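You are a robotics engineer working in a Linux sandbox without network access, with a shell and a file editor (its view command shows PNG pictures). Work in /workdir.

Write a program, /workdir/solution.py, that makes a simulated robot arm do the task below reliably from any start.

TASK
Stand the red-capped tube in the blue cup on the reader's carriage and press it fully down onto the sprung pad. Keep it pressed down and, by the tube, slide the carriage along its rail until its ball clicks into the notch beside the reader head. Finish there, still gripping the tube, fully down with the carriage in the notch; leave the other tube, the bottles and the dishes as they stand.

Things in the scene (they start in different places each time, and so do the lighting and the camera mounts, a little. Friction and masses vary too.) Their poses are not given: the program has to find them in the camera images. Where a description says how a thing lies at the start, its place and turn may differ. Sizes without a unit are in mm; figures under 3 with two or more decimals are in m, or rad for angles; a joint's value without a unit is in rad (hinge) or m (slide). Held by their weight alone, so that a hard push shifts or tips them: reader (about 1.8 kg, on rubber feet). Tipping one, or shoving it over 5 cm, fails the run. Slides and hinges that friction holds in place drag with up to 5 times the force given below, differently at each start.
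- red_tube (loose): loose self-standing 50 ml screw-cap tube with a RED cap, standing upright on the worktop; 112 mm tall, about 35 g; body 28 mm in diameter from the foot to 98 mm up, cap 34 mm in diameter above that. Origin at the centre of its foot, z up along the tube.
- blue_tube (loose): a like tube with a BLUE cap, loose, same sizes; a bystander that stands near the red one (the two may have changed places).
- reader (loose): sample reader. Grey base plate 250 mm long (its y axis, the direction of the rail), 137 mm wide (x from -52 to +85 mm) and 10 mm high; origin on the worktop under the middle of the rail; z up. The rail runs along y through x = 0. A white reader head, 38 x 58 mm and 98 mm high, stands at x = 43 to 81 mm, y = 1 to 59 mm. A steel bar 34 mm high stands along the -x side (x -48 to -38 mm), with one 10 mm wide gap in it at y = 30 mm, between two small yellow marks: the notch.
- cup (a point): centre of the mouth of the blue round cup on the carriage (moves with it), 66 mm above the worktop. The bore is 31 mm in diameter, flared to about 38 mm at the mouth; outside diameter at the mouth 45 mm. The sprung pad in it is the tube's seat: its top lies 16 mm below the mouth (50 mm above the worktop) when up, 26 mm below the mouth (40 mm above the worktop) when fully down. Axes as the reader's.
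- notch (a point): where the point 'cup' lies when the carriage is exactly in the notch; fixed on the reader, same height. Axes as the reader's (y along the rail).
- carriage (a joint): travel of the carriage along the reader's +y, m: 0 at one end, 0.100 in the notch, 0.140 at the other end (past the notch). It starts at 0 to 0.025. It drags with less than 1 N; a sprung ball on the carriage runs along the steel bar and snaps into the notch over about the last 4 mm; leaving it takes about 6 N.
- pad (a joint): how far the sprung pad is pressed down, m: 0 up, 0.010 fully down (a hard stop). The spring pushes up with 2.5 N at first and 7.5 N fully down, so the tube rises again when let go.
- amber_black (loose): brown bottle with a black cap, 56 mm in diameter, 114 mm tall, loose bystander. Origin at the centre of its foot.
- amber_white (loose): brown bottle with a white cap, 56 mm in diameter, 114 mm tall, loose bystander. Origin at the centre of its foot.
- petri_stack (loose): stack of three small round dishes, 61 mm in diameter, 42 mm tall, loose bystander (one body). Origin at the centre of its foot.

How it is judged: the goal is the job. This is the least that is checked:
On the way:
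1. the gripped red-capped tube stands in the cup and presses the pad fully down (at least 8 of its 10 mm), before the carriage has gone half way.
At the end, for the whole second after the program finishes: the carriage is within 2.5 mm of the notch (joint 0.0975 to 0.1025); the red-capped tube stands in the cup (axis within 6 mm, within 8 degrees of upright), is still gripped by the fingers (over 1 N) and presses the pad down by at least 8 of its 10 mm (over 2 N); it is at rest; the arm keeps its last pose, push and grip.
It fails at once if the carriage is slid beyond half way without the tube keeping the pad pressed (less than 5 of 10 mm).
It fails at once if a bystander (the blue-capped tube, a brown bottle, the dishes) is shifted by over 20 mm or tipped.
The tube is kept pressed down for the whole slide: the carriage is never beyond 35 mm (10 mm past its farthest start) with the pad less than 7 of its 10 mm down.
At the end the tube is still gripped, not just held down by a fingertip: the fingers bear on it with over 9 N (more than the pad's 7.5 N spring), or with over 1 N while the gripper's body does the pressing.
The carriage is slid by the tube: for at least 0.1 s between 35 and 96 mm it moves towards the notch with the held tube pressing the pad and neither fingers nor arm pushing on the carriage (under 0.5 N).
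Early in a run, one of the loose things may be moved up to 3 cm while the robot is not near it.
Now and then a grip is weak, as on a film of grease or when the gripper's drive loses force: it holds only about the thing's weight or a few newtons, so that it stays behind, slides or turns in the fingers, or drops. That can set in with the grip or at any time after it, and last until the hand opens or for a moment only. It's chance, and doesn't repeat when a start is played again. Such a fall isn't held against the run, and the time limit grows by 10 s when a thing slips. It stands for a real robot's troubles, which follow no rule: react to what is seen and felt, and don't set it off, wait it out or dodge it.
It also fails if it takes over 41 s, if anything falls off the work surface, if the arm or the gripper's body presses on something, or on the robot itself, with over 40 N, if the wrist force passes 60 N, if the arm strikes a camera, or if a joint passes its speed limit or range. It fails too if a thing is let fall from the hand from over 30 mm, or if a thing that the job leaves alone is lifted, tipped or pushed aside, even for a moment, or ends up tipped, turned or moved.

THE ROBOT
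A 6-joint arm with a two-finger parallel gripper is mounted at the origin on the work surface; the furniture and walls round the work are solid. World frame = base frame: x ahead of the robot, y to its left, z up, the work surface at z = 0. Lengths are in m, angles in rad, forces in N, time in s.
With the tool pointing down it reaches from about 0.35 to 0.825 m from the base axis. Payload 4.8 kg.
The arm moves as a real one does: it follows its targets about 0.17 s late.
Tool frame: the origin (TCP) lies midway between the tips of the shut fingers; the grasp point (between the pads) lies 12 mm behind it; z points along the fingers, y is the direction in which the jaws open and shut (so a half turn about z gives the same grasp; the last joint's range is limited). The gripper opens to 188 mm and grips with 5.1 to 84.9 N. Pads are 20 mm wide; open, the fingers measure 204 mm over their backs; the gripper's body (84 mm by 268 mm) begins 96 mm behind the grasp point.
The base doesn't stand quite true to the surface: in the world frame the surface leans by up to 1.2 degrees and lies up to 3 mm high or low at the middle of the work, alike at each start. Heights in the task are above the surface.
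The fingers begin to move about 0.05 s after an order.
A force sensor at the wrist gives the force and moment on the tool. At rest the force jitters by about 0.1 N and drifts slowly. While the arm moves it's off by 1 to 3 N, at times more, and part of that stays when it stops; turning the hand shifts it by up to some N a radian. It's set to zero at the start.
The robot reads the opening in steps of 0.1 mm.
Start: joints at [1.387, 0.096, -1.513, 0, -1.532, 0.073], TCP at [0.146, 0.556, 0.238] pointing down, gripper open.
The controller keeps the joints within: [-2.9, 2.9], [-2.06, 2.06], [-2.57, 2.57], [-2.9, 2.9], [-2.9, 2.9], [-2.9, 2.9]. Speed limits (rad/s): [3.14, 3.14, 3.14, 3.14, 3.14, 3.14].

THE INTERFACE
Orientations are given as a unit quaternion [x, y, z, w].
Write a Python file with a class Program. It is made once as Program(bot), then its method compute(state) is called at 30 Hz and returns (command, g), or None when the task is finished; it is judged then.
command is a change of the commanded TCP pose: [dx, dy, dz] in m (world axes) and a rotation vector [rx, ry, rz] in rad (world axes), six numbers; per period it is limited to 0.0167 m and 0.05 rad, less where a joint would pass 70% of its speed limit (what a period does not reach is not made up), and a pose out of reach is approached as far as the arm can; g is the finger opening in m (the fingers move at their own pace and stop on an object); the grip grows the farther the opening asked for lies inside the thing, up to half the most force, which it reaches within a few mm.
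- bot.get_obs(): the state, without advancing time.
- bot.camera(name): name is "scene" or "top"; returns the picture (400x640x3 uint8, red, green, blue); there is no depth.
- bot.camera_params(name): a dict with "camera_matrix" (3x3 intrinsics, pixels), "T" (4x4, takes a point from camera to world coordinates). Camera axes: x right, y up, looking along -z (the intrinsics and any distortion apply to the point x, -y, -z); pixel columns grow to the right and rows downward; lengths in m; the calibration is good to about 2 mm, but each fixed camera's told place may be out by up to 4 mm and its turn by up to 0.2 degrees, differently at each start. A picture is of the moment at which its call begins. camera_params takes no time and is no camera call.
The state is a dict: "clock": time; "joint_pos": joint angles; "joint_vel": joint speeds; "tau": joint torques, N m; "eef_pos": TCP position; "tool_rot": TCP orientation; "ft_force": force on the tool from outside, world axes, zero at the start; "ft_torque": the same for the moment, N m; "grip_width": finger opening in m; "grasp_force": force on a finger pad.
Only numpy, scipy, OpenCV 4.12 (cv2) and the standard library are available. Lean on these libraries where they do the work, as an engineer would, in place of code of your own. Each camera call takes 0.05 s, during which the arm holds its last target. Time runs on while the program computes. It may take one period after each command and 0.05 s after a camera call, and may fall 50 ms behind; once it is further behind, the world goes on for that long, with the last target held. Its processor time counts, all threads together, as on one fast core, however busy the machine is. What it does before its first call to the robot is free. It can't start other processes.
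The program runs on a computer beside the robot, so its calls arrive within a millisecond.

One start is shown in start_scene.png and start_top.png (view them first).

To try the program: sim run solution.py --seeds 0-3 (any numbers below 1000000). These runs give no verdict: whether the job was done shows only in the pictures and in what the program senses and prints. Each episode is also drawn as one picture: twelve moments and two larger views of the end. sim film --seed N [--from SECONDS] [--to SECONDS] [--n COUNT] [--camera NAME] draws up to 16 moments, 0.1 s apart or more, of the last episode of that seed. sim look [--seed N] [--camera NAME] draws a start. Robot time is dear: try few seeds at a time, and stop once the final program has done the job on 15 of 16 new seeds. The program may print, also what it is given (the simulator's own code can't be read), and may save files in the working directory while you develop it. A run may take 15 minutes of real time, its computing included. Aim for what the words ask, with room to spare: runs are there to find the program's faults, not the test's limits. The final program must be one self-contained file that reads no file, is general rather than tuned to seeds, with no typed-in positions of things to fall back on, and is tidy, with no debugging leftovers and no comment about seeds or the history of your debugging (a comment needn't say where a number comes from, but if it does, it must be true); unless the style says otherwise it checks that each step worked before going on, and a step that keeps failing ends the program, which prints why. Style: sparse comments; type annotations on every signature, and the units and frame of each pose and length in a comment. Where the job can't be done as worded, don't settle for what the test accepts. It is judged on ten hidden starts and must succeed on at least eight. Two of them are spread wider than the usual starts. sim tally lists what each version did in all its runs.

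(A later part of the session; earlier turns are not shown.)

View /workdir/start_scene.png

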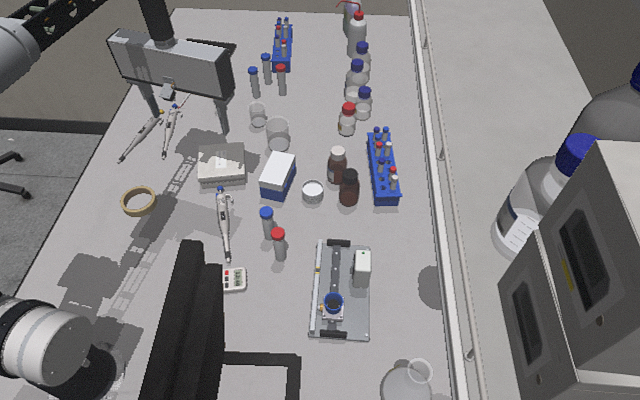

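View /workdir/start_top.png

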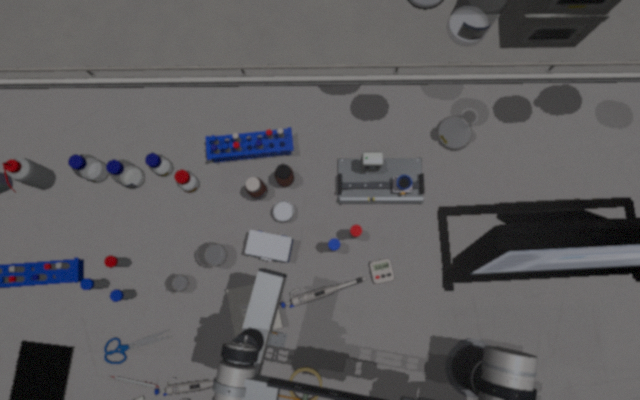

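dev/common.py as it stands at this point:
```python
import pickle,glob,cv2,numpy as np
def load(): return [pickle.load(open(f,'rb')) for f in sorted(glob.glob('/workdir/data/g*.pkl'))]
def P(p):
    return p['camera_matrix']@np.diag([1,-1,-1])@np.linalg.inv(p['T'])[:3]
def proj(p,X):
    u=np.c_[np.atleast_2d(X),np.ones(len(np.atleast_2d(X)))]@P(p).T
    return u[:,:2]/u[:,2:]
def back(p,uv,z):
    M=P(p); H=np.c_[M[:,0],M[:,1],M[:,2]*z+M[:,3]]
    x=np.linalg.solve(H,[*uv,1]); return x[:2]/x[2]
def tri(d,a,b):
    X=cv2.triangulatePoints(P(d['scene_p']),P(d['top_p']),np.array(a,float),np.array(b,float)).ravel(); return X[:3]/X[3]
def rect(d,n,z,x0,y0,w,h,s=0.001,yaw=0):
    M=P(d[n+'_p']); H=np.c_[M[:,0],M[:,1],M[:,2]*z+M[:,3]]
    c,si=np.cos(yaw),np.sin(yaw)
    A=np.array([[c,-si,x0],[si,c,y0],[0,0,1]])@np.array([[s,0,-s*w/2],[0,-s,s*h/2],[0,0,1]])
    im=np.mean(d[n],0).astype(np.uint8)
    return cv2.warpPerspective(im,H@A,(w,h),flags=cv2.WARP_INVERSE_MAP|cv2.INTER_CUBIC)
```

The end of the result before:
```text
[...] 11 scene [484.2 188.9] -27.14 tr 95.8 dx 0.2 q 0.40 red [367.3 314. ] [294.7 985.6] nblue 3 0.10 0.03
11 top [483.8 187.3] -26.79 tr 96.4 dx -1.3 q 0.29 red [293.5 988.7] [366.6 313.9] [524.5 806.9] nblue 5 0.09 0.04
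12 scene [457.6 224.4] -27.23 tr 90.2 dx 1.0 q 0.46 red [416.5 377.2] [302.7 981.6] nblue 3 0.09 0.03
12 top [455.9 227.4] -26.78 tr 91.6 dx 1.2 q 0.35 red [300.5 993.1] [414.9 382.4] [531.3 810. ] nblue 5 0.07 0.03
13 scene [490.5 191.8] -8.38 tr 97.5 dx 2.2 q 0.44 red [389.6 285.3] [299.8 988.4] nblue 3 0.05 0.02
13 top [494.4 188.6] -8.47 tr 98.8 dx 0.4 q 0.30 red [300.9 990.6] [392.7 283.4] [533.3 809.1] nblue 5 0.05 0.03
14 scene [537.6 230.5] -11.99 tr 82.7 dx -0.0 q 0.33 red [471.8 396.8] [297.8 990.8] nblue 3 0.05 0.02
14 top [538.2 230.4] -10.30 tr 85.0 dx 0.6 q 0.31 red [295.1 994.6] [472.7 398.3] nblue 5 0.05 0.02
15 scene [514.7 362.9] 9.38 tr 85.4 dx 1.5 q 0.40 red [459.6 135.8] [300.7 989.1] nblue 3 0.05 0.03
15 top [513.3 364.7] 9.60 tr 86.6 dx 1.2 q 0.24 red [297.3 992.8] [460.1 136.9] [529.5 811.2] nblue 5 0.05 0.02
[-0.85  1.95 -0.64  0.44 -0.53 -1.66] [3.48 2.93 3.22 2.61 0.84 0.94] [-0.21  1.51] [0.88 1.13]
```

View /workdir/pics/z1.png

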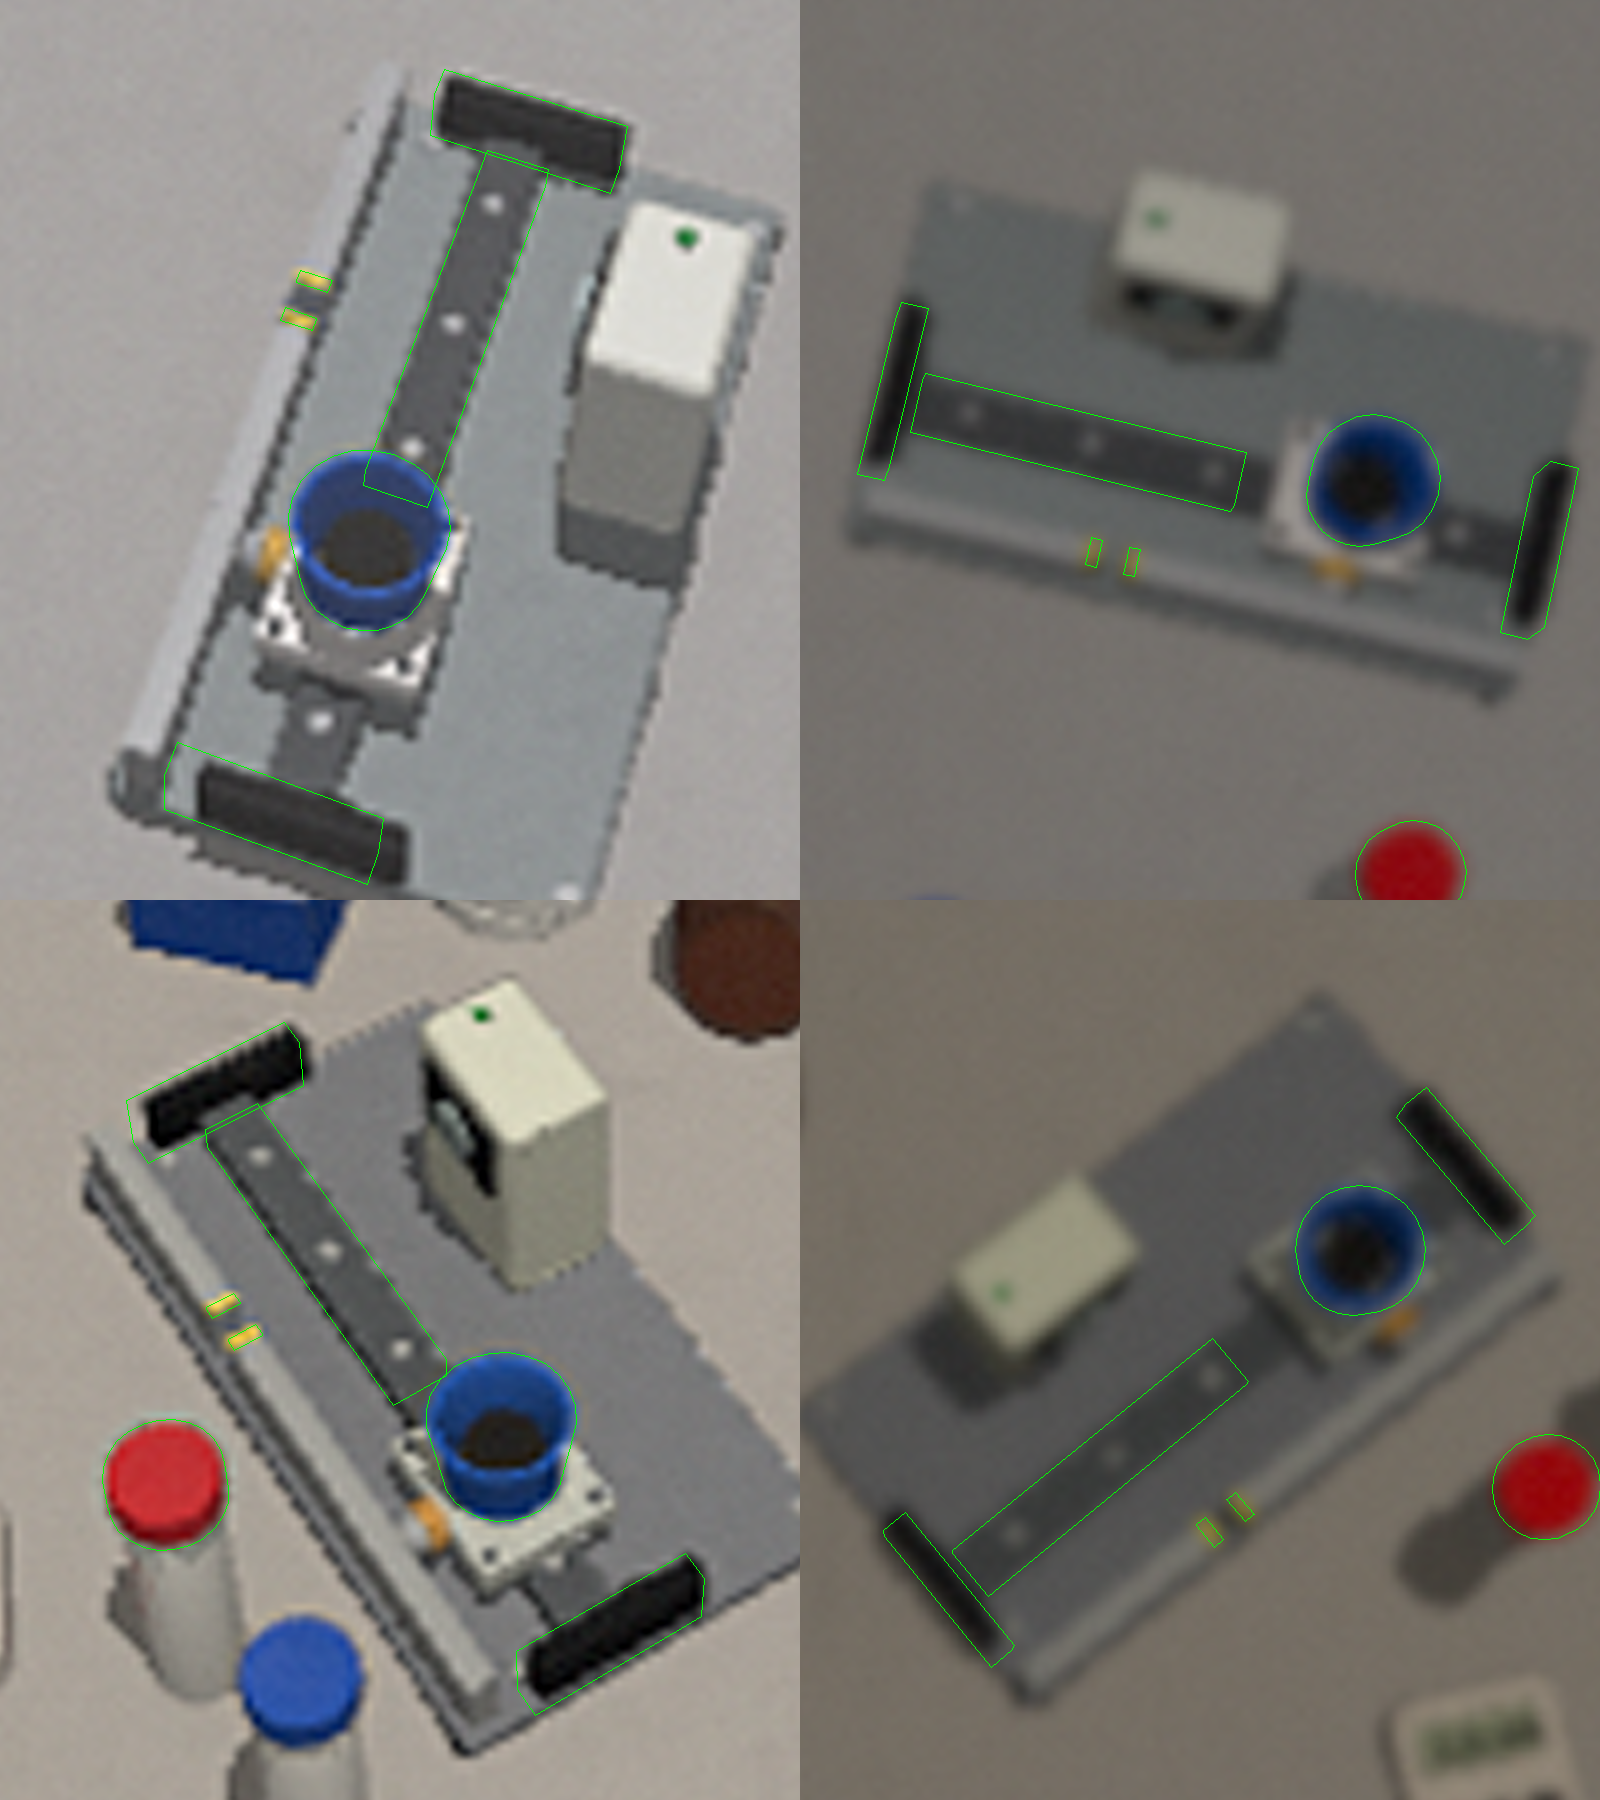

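```bash
cd /workdir; mkdir -p logs; cat > dev/exp_body.py <<'E'

import pickle
def R_of(h): return Rotation.from_euler('z',h)*Rotation.from_euler('x',np.pi)
class Program:
    def __init__(self,bot):
        self.bot=bot; self.log=[]; self.pics={}; self.g=0.188; self.tag=''
        self.gen=self.run()
    def compute(self,s):
        self.s=s
        try: c=next(self.gen)
        except StopIteration:
            pickle.dump((self.log,self.pics),open('/workdir/logs/exp.pkl','wb')); return None
        self.log.append((s,self.p.copy(),self.h,self.g,self.tag))
        return c,self.g
    def step(self,d,dh=0):
        self.p=self.p+d; self.h+=dh
        yield np.r_[d,0,0,dh]
    def wait(self,t):
        for _ in range(round(t*30)): yield from self.step(np.zeros(3))
    def go(self,p,h=None,v=0.3):
        h=self.h if h is None else h
        d=np.array(p)-self.p; dh=h-self.h
        n=int(max(np.linalg.norm(d)/v*1.5,abs(dh)/1.4*1.5,0.3)*30)
        u=np.linspace(0,1,n+1); u=np.diff(3*u**2-2*u**3)
        for k in u: yield from self.step(d*k,dh*k)
    def snap(self,name):
        self.pics[name]=(self.s,{n:(self.bot.camera(n),self.bot.camera_params(n)) for n in('scene','top')})
    def probe(self):
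        yield from self.wait(0.4)
        f0=self.s['ft_force'][2]
        while self.s['ft_force'][2]-f0<2.5 and self.p[2]>0.03: yield from self.step(np.array([0,0,-0.0003]))
        yield from self.wait(0.4)
        print('probe',self.s['eef_pos'],self.s['eef_pos']-self.p,self.s['ft_force'][2]-f0)
    def run(self):
        np.set_printoptions(precision=4,suppress=True)
        self.p=self.s['eef_pos'].copy(); x=Rotation.from_quat(self.s['tool_rot']).as_matrix()[:,0]; self.h=np.arctan2(x[1],x[0])
        vs=[View(self.bot.camera(n),self.bot.camera_params(n)) for n in('scene','top')]
        r=find_reader(vs[0]); c=np.mean([min(find_caps(v,'red'),key=lambda x:np.linalg.norm(x-r.cup)) for v in vs],0)
        print(c,r); self.g=0.07
        yield from self.go([c[0]+.03,c[1]+.08,0.25],-np.pi/2)
        yield from self.go([c[0],c[1],0.15]); yield from self.wait(.5); self.snap('hover')
        print(self.s['eef_pos']-self.p,Rotation.from_quat(self.s['tool_rot']).as_matrix())
        for z in (0.09,0.07,0.055,0.04):
            self.g=0.06; yield from self.wait(.3)
            yield from self.go([c[0],c[1],z],v=.1); yield from self.wait(.3)
            self.tag='close';self.g=0.015; yield from self.wait(.7); self.tag=''
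            print(z,self.s['eef_pos'],self.s['grip_width'],self.s['grasp_force'],self.s['ft_force'],self.s['clock']); self.snap('z%g'%z)
        self.g=0.06; yield from self.wait(.3)
        yield from self.go([c[0],c[1],0.075],v=.1); yield from self.wait(.3)
        self.g=0.015; yield from self.wait(.6)
        z=0.075
        yield from self.go([c[0],c[1],z+.006]); self.tag='probe'; yield from self.probe(); self.tag=''
        yield from self.go([c[0],c[1],z+.14])
        for q in ([0.45,0.36],[0.58,0.40],[0.53,0.06]):
            yield from self.go([*q,z+.14]); yield from self.wait(.3); self.snap('air%g'%q[0])
            yield from self.go([*q,z+.009],v=.25); self.tag='probe'; yield from self.probe(); self.tag=''
            self.snap('down%g'%q[0])
            yield from self.go([*q,z+.14]); print(self.s['clock'])
E
cat dev/vision.py dev/exp_body.py > dev/exp.py
cat > dev/a4.py <<'E'
from common import *
d=load()[0]
im=rect(d,'top',0.0,0.5,0.25,700,800)
for x,y in ([0.45,0.36],[0.58,0.40],[0.53,0.06]):
    cv2.circle(im,(int(350+(x-.5)*1000),int(400-(y-.25)*1000)),14,(0,255,0),1)
cv2.imwrite('pics/z1.png',im[...,::-1]); print(d['scene_p']['T'][:3,3])
E
python3 dev/a4.py
```

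View /workdir/pics/z1.png

```text
[ 0.50471605 -0.25068607  0.9411245 ]
```

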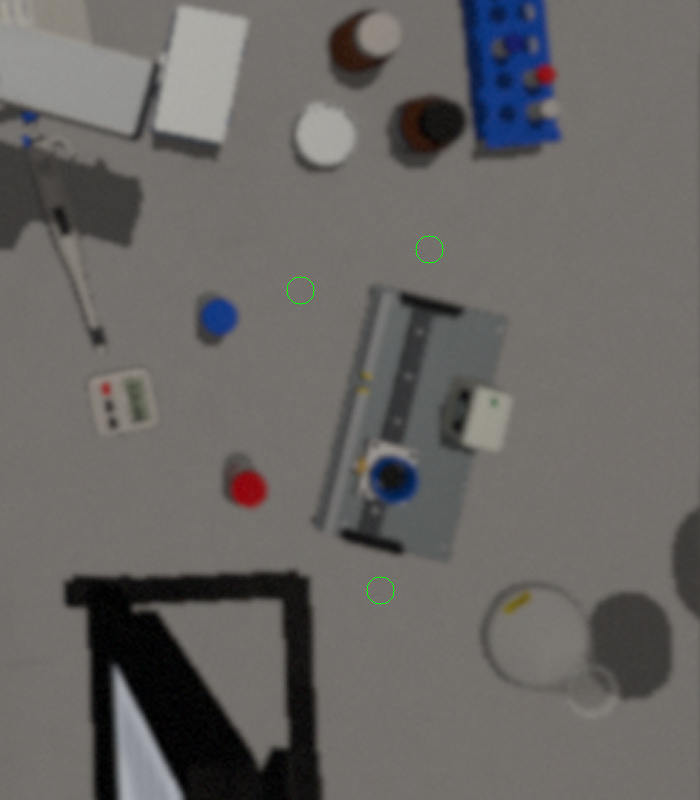

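```bash
cd /workdir; sed -i 's/for q in (\[0.45,0.36\],\[0.58,0.40\],\[0.53,0.06\])/for q in ([0.42,0.42],[0.62,0.41],[0.69,0.21])/' dev/exp_body.py; cat dev/vision.py dev/exp_body.py > dev/exp.py; sim run dev/exp.py --seeds 0; ls pics
```

```text
seed 0: stopped at 22.23 s: the arm or the gripper's body pressed on something with over 40 N (gripper body/arm wrist3 on shelf_a_c5) (22.23 s, 0.08 s of it while the program computed)
  peaks (forces smoothed over 0.04 s; joint_speed as a share of its limit): {'wrist_N': 20.61, 'joint_speed': 0.34}
  printed:
    [0.3833 0.1876 0.105 ] Reader(cup=array([0.5244, 0.1897, 0.    ]), yaw=np.float64(-0.2754548159349023), travel=np.float64(0.07839480950992304), quality=np.float32(0.36249378))
    [ 0.0003 -0.0014  0.0035] [[ 0.0019 -1.     -0.0009]
     [-1.     -0.0019 -0.0005]
     [ 0.0005  0.0009 -1.    ]]
    0.09 [0.3838 0.1862 0.0932] 0.029952 41.22694697427505 [-0.1907 -1.3956  0.6826] 6.65
    0.07 [0.3838 0.1862 0.0732] 0.027559999999999998 39.51699111607411 [-0.1446 -1.4685 -0.2772] 8.35
    0.055 [0.3838 0.1862 0.0581] 0.029328 39.49831949751115 [-0.2915 -1.6449 -0.3686] 10.05
    0.04 [0.3838 0.1862 0.0431] 0.028495999999999997 39.2378564027031 [-0.1782 -1.5261 -0.6484] 11.75
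    probe [0.3843 0.1864 0.0777] [ 0.001  -0.0012  0.0051] 8.55831389884013
    probe [0.4206 0.4188 0.077 ] [ 0.0006 -0.0012  0.005 ] 7.858627027137555
    21.55
seed 0 drawn, picture: /workdir/pics/film_17_0.png
1 run
film_17_0.png
look_1.png
m_scene.png
m_top.png
z1.png
z2.png
```

View /workdir/pics/film_17_0.png

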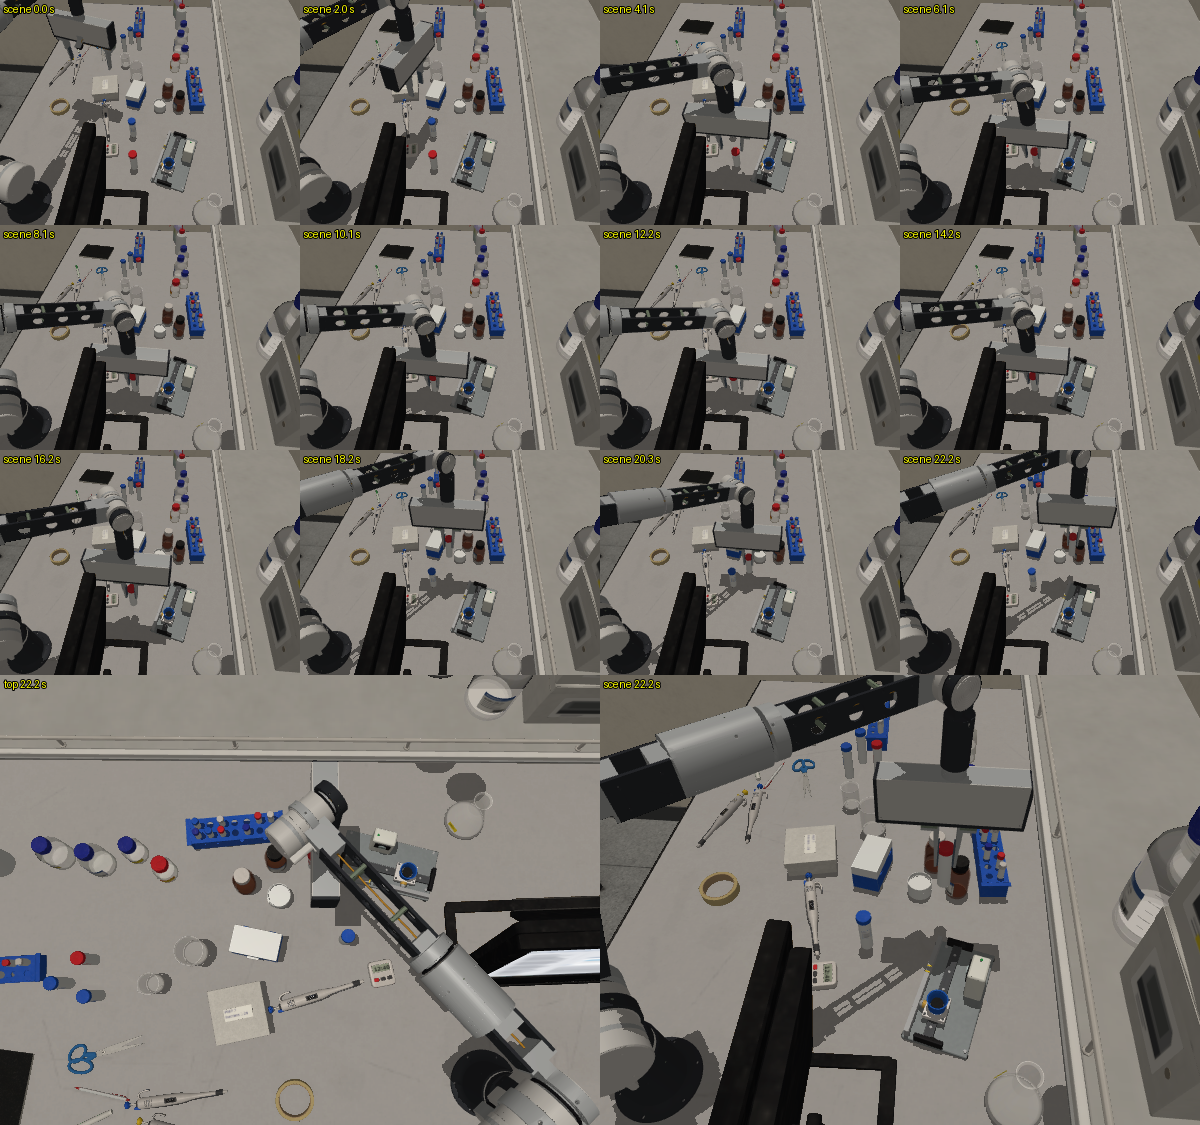

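```bash
cd /workdir; cat > dev/a5.py <<'E'
from common import *
D=load(); np.set_printoptions(precision=4,suppress=True)
d=D[0]
cv2.imwrite('pics/z1.png',np.vstack([cv2.resize(np.mean(d['scene'],0).astype(np.uint8)[200:400,360:640,::-1],None,fx=4,fy=4,interpolation=cv2.INTER_CUBIC),cv2.resize((np.mean(d['top'],0)*1.4).clip(0,255).astype(np.uint8)[0:170,280:560,::-1],None,fx=4,fy=4,interpolation=cv2.INTER_CUBIC)]))
rows=[]
for z in (0.40,0.46):
    rows.append(np.hstack([np.mean([rect(d,n,z,0.53,0.2,700,500) for d in D],0)*k for n,k in (('scene',1),('top',1.4))]).clip(0,255).astype(np.uint8))
cv2.imwrite('pics/z2.png',np.vstack(rows)[...,::-1])
E
python3 dev/a5.py
```

View /workdir/pics/z1.png

View /workdir/pics/z2.png

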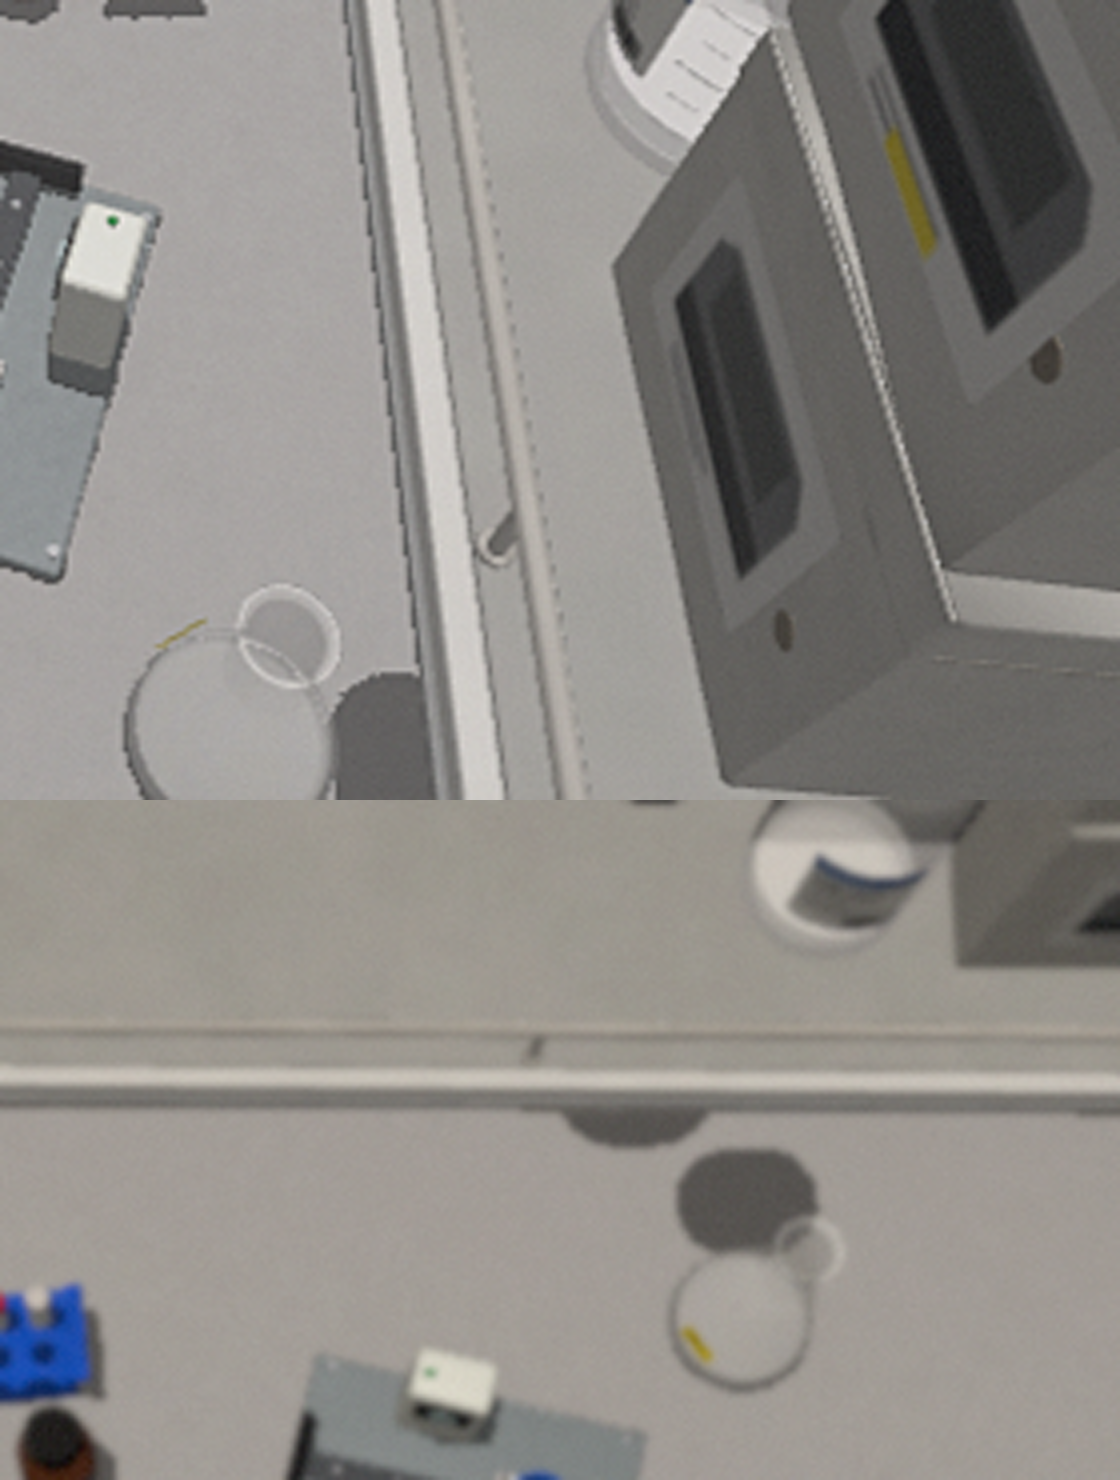

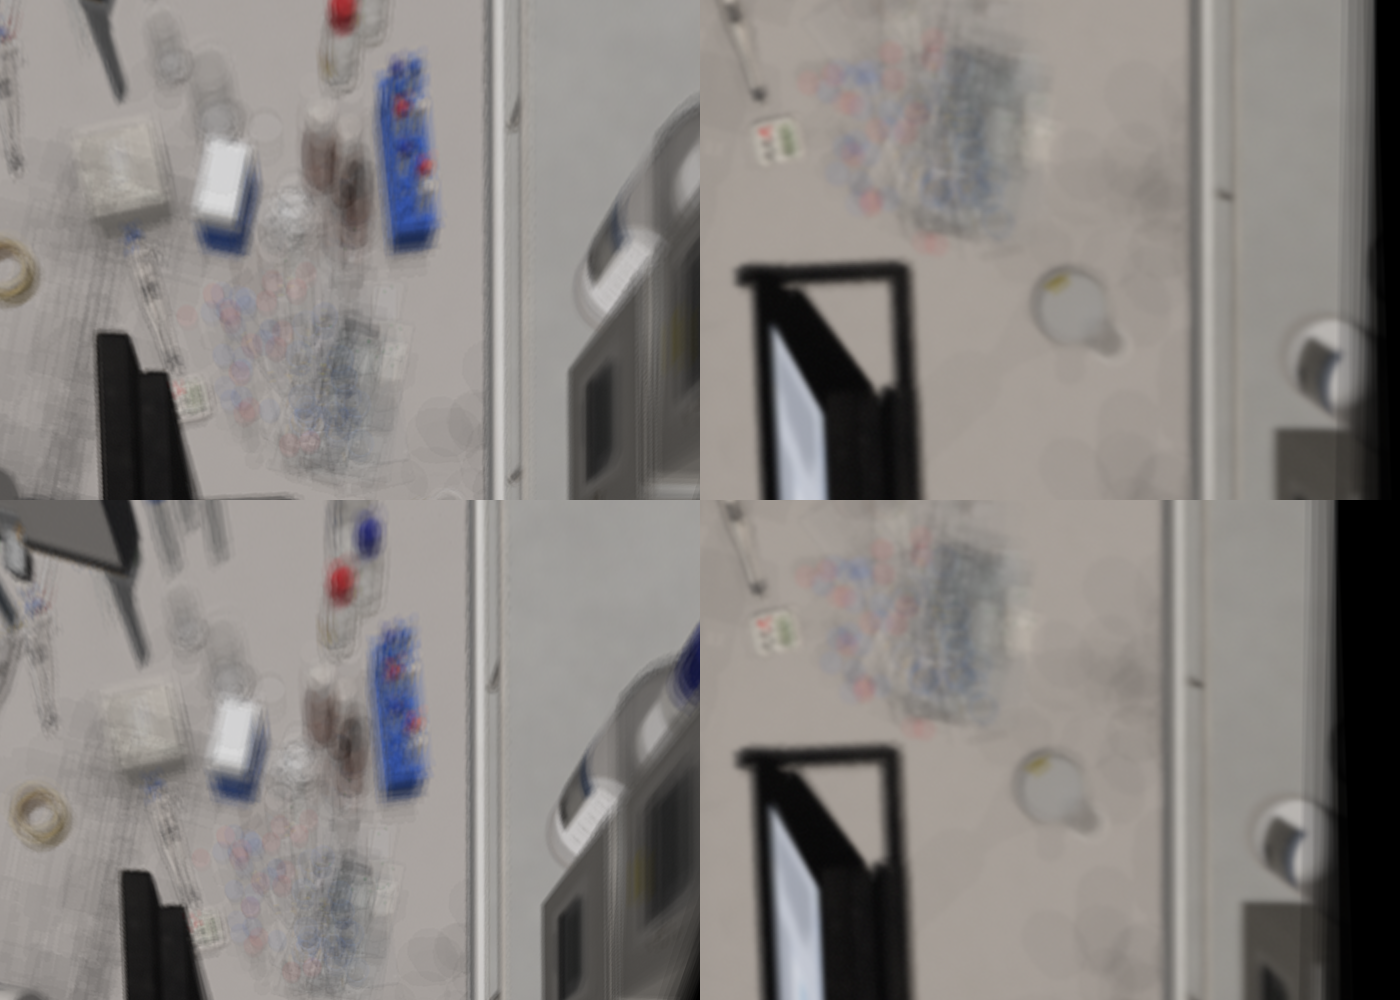

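```bash
cd /workdir; python3 - <<'E'
s=open('dev/exp_body.py').read()
s=s.replace("        return c,self.g","        if len(self.log)%60==0: pickle.dump((self.log,self.pics),open('/workdir/logs/exp.pkl','wb'))\n        return c,self.g")
s=s[:s.index("        yield from self.go([c[0]+.03")]+'''        rt=find_reader(vs[1]); cup=(r.cup+rt.cup)/2; yaw=rt.yaw; tr=(r.travel+rt.travel)/2
        off=np.array([0.0005,-0.0013,0.003]); c=c-off; cup=cup-off
        yield from self.go([c[0]+.02,c[1]+.05,0.18],-np.pi/2)
        yield from self.go([c[0],c[1],0.13]); self.g=0.05
        for z in (0.097,0.088,0.079,0.070,0.061):
            self.g=0.045; yield from self.wait(.2)
            yield from self.go([c[0],c[1],z],v=.1); yield from self.wait(.2)
            self.tag='close%g'%z
            for g in np.linspace(0.038,0.018,25): self.g=g; yield from self.wait(1/30)
            yield from self.wait(.2); self.tag=''
            print(z,self.s['eef_pos'],self.s['grip_width'],self.s['grasp_force'],self.s['ft_force'],self.s['clock'])
        self.snap('deep')
        z=0.088
        self.g=0.045; yield from self.wait(.3)
        yield from self.go([c[0],c[1],z],v=.1); yield from self.wait(.2)
        self.g=0.015; yield from self.wait(.5); self.snap('grip')
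        yield from self.go([c[0],c[1],z+.004]); self.tag='probe'; yield from self.probe(); self.tag='air'
        yield from self.go([c[0],c[1],z+.09]); yield from self.go([0.47,0.25,z+.09])
        yield from self.go([0.575,0.40,z+.09],yaw,v=.4)
        yield from self.go([0.575,0.40,z+.010],v=.25); self.tag='probe'; yield from self.probe(); self.tag='air'
        yield from self.go([0.575,0.40,z+.09]); yield from self.go([cup[0],cup[1],z+.09]); yield from self.go([cup[0],cup[1],z+.075]); yield from self.wait(.4); self.snap('cup')
        f0=self.s['ft_force'].copy(); self.tag='press'
        while self.s['ft_force'][2]-f0[2]<11 and self.p[2]>z+.03: yield from self.step(np.array([0,0,-0.0005]))
        yield from self.wait(.5); print('pressed',self.s['eef_pos'],self.s['ft_force']-f0,self.s['clock']); self.snap('pressed')
        if self.s['eef_pos'][2]>z+0.055: return
        ax=turn(yaw); self.tag='slide'; gone=0; self.pics['info']=(cup,yaw,tr,f0,self.s['eef_pos'])
        for goal,v in ((tr-.012,.04),(tr+.009,.012),(tr-.009,-.012),(tr,.012)):
            while (goal-gone)*v>0:
                f=(self.s['ft_force']-f0)@ax; gone+=v/30
                yield from self.step(ax@[f[0]*1.5e-5,v/30,(f[2]-14)*1.5e-5])
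        yield from self.wait(.5)
'''
open('dev/exp_body.py','w').write(s)
E
cat dev/vision.py dev/exp_body.py > dev/exp.py; sim run dev/exp.py --seeds 0; python3 -c "import matplotlib; print(matplotlib.__version__)"
```

```text
seed 0: ran (47.28 s, 0.11 s of it while the program computed)
  peaks (forces smoothed over 0.04 s; joint_speed as a share of its limit): {'wrist_N': 57.97, 'joint_speed': 0.42}
  printed:
    [0.3833 0.1876 0.105 ] Reader(cup=array([0.5244, 0.1897, 0.    ]), yaw=np.float64(-0.2754548159349023), travel=np.float64(0.07839480950992304), quality=np.float32(0.36249378))
    0.097 [0.3985 0.1909 0.1149] 0.020176 15.062867719865114 [ 1.1922 -0.753  31.2096] 5.5417
    0.088 [0.4078 0.1915 0.1135] 0.018511999999999997 38.076697380406586 [ 8.159  -4.6716 56.5018] 7.275
    0.079 [0.383  0.1873 0.0818] 0.017991999999999998 0.0 [-0.2667 -1.2619  0.1873] 9.0083
    0.07 [0.3832 0.1875 0.0731] 0.017991999999999998 0.0 [-0.1467 -1.7627  0.2432] 10.7417
    0.061 [0.3833 0.1875 0.0641] 0.017991999999999998 0.0 [-0.3096 -1.228  -0.0217] 12.475
    probe [0.3831 0.1876 0.033 ] [ 0.0003 -0.0012  0.0031] 0.3677255638588932
    probe [0.5755 0.3985 0.0331] [ 0.0005 -0.0015  0.0032] 0.11045862725632427
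    pressed [0.5272 0.1868 0.1212] [ 0.5535  0.4963 -0.7943] 39.6417
seed 0 drawn, picture: /workdir/pics/film_18_0.png
1 run
Traceback (most recent call last):
  File "<string>", line 1, in <module>
    import matplotlib; print(matplotlib.__version__)
    ^^^^^^^^^^^^^^^^^
ModuleNotFoundError: No module named 'matplotlib'
```

```bash
cd /workdir; sim film --seed 0 --from 3.4 --to 8 --n 12; python3 - <<'E'
import pickle,numpy as np
np.set_printoptions(precision=4,suppress=True)
L,P=pickle.load(open('logs/exp.pkl','rb'))
for s,p,h,g,t in L[95:150:2]: print(round(s['clock'],2),s['eef_pos'],p,round(g,4),round(s['grip_width'],4),s['ft_force'].round(1))
E
```

```text
picture: /workdir/pics/part_0_0.png
3.38 [0.403  0.239  0.1856] [0.3968 0.2239 0.165 ] 0.07 0.07 [-0.3 -1.4  0.3]
3.44 [0.4028 0.2363 0.1816] [0.3914 0.2105 0.1516] 0.07 0.07 [1.2 0.1 2.4]
3.51 [0.3993 0.2299 0.1732] [0.3864 0.198  0.1391] 0.07 0.07 [ 0.8  0.  -0.4]
3.58 [0.3949 0.221  0.1632] [0.3833 0.19   0.1312] 0.07 0.07 [ 0.4 -1.3  0.3]
3.64 [0.3898 0.2105 0.1519] [0.3828 0.1889 0.13  ] 0.045 0.07 [-1.4 -1.5 -2.2]
3.71 [0.3849 0.1997 0.1423] [0.3828 0.1889 0.13  ] 0.045 0.0691 [-0.3 -2.8 -1.3]
3.77 [0.3815 0.191  0.1364] [0.3828 0.1889 0.13  ] 0.045 0.0586 [-1.1 -3.  -1.3]
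3.84 [0.3821 0.1881 0.1342] [0.3828 0.1889 0.1295] 0.045 0.0485 [-1.1 -0.3 -0.4]
3.91 [0.3825 0.1875 0.1335] [0.3828 0.1889 0.1261] 0.045 0.0459 [ 0.2 -1.7 -0.3]
3.98 [0.3829 0.1871 0.1329] [0.3828 0.1889 0.1204] 0.045 0.0452 [-0.3 -1.7  0.4]
4.04 [0.3832 0.1872 0.1311] [0.3828 0.1889 0.1135] 0.045 0.045 [-0.2 -1.1  0.7]
4.11 [0.3835 0.1873 0.1281] [0.3828 0.1889 0.1066] 0.045 0.045 [ 0.2 -1.4  0.6]
4.17 [0.3838 0.1875 0.1238] [0.3828 0.1889 0.1009] 0.045 0.045 [-0.1 -1.8  1. ]
4.24 [0.3838 0.1875 0.1175] [0.3828 0.1889 0.0975] 0.045 0.045 [ 0.1 -1.9  0.5]
4.31 [0.387  0.1879 0.1141] [0.3828 0.1889 0.097 ] 0.045 0.045 [-1.7 -1.9 17. ]
4.38 [0.3935 0.1886 0.1127] [0.3828 0.1889 0.097 ] 0.045 0.045 [ 3.  -2.9 25.4]
4.44 [0.3954 0.1894 0.1122] [0.3828 0.1889 0.097 ] 0.045 0.045 [ 3.6 -2.2 27.7]
4.51 [0.396  0.1897 0.1121] [0.3828 0.1889 0.097 ] 0.038 0.045 [ 3.3 -2.1 26.7]
4.58 [0.3962 0.1898 0.1121] [0.3828 0.1889 0.097 ] 0.0363 0.0441 [ 3.2 -2.3 26.7]
4.64 [0.3963 0.1899 0.1125] [0.3828 0.1889 0.097 ] 0.0347 0.0388 [ 2.6 -2.3 26.8]
4.71 [0.3964 0.1899 0.1126] [0.3828 0.1889 0.097 ] 0.033 0.0362 [ 2.6 -2.7 29. ]
4.78 [0.3965 0.1899 0.1127] [0.3828 0.1889 0.097 ] 0.0313 0.0343 [ 2.2 -3.  30. ]
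4.84 [0.3965 0.19   0.1128] [0.3828 0.1889 0.097 ] 0.0297 0.0326 [ 2.2 -2.6 30.9]
4.91 [0.3965 0.19   0.1128] [0.3828 0.1889 0.097 ] 0.028 0.0309 [ 2.3 -2.8 31.6]
4.97 [0.3966 0.19   0.1129] [0.3828 0.1889 0.097 ] 0.0263 0.0292 [ 2.1 -3.  32.4]
5.04 [0.3967 0.1899 0.1129] [0.3828 0.1889 0.097 ] 0.0247 0.0278 [ 2.6 -3.1 32.3]
5.11 [0.397  0.1898 0.113 ] [0.3828 0.1889 0.097 ] 0.023 0.0267 [ 2.9 -3.1 32.1]
5.17 [0.3972 0.1898 0.1131] [0.3828 0.1889 0.097 ] 0.0213 0.0265 [ 3.1 -3.2 31.9]
```

View /workdir/pics/part_0_0.png

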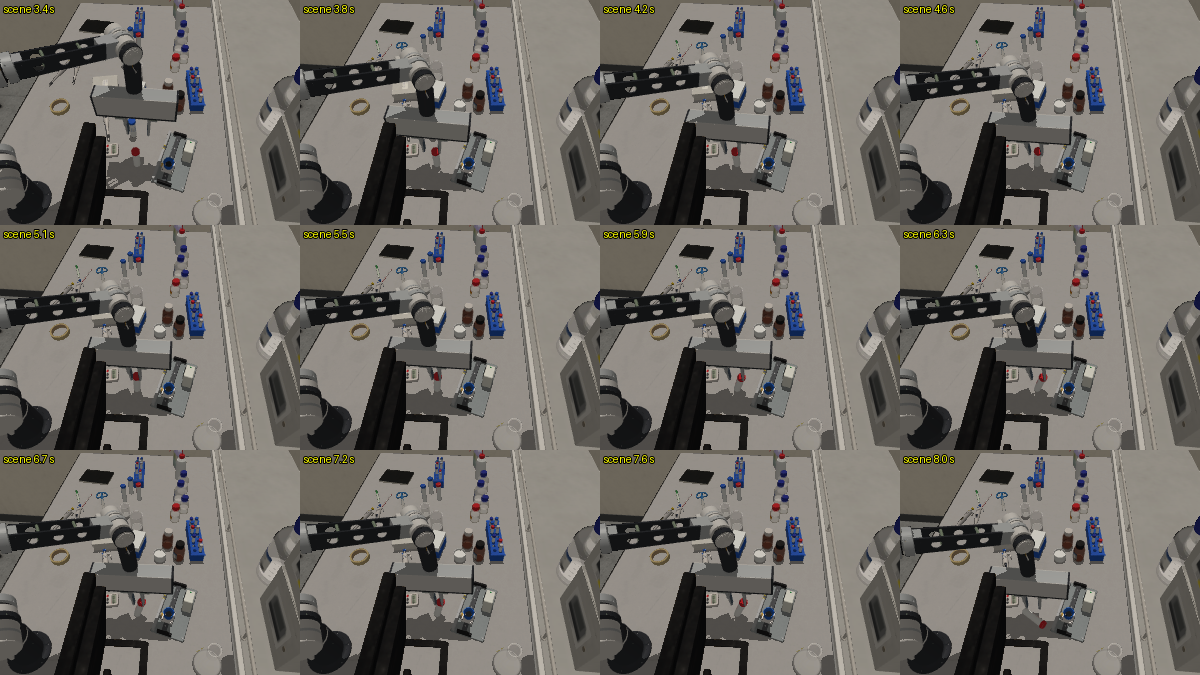

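```bash
cd /workdir; cat > dev/a6.py <<'E'
from common import *
from scipy.spatial.transform import Rotation as R
np.set_printoptions(precision=4,suppress=True)
L,Pc=pickle.load(open('logs/exp.pkl','rb'))
tiles=[]
for name in ('deep','grip','cup'):
    s,c=Pc[name]; col=[]
    for n in ('scene','top'):
        im,p=c[n]; k=5
        im=cv2.resize(im,None,fx=k,fy=k,interpolation=cv2.INTER_CUBIC); M=R.from_quat(s['tool_rot']).as_matrix(); w=s['grip_width']/2
        f=lambda X:np.round((proj(p,s['eef_pos']+np.array(X)@M.T)+.5)*k-.5).astype(np.int32)
        for sg in(1,-1): cv2.polylines(im,[f([[.01,sg*w,0],[-.01,sg*w,0],[-.01,sg*w,-.024],[.01,sg*w,-.024]])],True,(0,255,0),1)
        cv2.polylines(im,[f([[.042,.134,-.108],[-.042,.134,-.108],[-.042,-.134,-.108],[.042,-.134,-.108]])],True,(0,255,0),1)
        u=f([[0,0,-.05]])[0]; im=cv2.copyMakeBorder(im,500,500,500,500,0); u+=500; col.append(im[u[1]-350:u[1]+250,u[0]-330:u[0]+330,::-1])
    tiles.append(np.vstack(col))
cv2.imwrite('pics/z1.png',np.hstack(tiles))
for s,p,h,g,t in L[120:230:6]: print(round(s['clock'],2),s['eef_pos']-p,R.from_quat(s['tool_rot']).as_matrix()[:,2],s['ft_force'].round(1),s['ft_torque'].round(2),s['joint_pos'])
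E
python3 dev/a6.py
```

View /workdir/pics/z1.png

```text
4.21 [ 0.0011 -0.0013  0.0219] [ 0.0037  0.0013 -1.    ] [ 0.7 -1.5  0.6] [-0.06 -0.01 -0.01] [ 0.5533 -0.2552 -2.0664 -0.0008 -1.3265  2.1222]
4.41 [0.0117 0.0003 0.0155] [ 0.0303  0.0054 -0.9995] [ 2.2 -1.3 27.1] [ 0.01 -1.49 -0.08] [ 0.5526 -0.2468 -2.0769 -0.0118 -1.2829  2.1223]
4.61 [0.0136 0.001  0.0153] [ 0.0371  0.0088 -0.9993] [ 3.2 -2.1 27.4] [-0.03 -1.52 -0.07] [ 0.5524 -0.2491 -2.0793 -0.0125 -1.2751  2.1223]
4.81 [0.0137 0.0011 0.0157] [ 0.038   0.0093 -0.9992] [ 2.  -2.9 30.4] [-0.08 -1.35 -0.07] [ 0.5523 -0.25   -2.0793 -0.0126 -1.2751  2.1223]
5.01 [0.0139 0.0011 0.0159] [ 0.0384  0.0093 -0.9992] [ 2.5 -3.1 32.5] [-0.13 -1.39 -0.08] [ 0.5523 -0.2501 -2.0791 -0.0128 -1.2751  2.1223]
5.21 [0.0145 0.001  0.0161] [ 0.0399  0.0089 -0.9992] [ 3.2 -3.1 31.9] [-0.15 -1.7  -0.08] [ 0.5523 -0.2501 -2.0789 -0.0139 -1.2741  2.1223]
5.41 [0.0145 0.001  0.0161] [ 0.0399  0.009  -0.9992] [ 3.2 -2.9 31.9] [-0.16 -1.7  -0.09] [ 0.5523 -0.2501 -2.0789 -0.0139 -1.2741  2.1223]
5.61 [0.016  0.0019 0.0182] [ 0.0428  0.0108 -0.999 ] [ 1.7 -2.1 33.1] [-0.34 -1.13 -0.06] [ 0.5523 -0.2501 -2.075  -0.0139 -1.2746  2.1222]
5.81 [0.0152 0.0008 0.0187] [ 0.0416  0.0083 -0.9991] [ 4.5 -3.  30.5] [-0.41 -2.1  -0.08] [ 0.5522 -0.25   -2.0785 -0.0154 -1.2734  2.1223]
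6.01 [0.0176 0.0022 0.0248] [ 0.0468  0.0113 -0.9988] [ 5.3 -3.  31. ] [-0.48 -2.33 -0.1 ] [ 0.5522 -0.2479 -2.078  -0.0156 -1.2657  2.1223]
6.21 [0.022  0.003  0.0235] [ 0.0566  0.0132 -0.9983] [ 7.8 -3.8 37. ] [-0.57 -3.27 -0.13] [ 0.5515 -0.2448 -2.0787 -0.0194 -1.2526  2.1223]
6.41 [0.0234 0.003  0.024 ] [ 0.0603  0.0135 -0.9981] [ 8.7 -4.1 43.4] [-0.62 -3.52 -0.15] [ 0.5512 -0.2449 -2.0781 -0.0212 -1.25    2.1223]
6.61 [0.024  0.0028 0.0245] [ 0.0617  0.0131 -0.998 ] [ 8.4 -4.2 48.1] [-0.63 -3.57 -0.14] [ 0.5511 -0.2451 -2.0776 -0.0222 -1.2497  2.1223]
6.81 [0.0244 0.0027 0.0249] [ 0.0627  0.0128 -0.9979] [ 8.3 -4.5 52.4] [-0.67 -3.57 -0.15] [ 0.551  -0.2453 -2.0771 -0.0231 -1.2497  2.1223]
7.01 [0.0248 0.0026 0.0253] [ 0.0636  0.0125 -0.9979] [ 7.8 -4.6 57.1] [-0.7  -3.51 -0.15] [ 0.551  -0.2455 -2.0766 -0.0239 -1.2497  2.1223]
7.21 [0.025  0.0026 0.0255] [ 0.0641  0.0126 -0.9979] [ 8.  -4.6 56.7] [-0.79 -3.57 -0.15] [ 0.5509 -0.2455 -2.0762 -0.0241 -1.2497  2.1223]
7.41 [0.0243 0.0025 0.0246] [ 0.0622  0.0123 -0.998 ] [ 8.1 -3.9 47.4] [-0.63 -3.43 -0.14] [ 0.5509 -0.245  -2.0773 -0.0233 -1.2498  2.1223]
7.61 [0.0232 0.0021 0.0284] [ 0.0597  0.0114 -0.9982] [ 8.  -3.9 37.5] [-0.59 -3.35 -0.15] [ 0.551  -0.2445 -2.0795 -0.0227 -1.2497  2.1223]
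7.81 [0.0253 0.0043 0.0291] [ 0.0642  0.0166 -0.9978] [11.4  2.1 24.5] [ 0.2  -2.24 -0.11] [ 0.551  -0.2405 -2.0823 -0.0206 -1.2364  2.1224]
```

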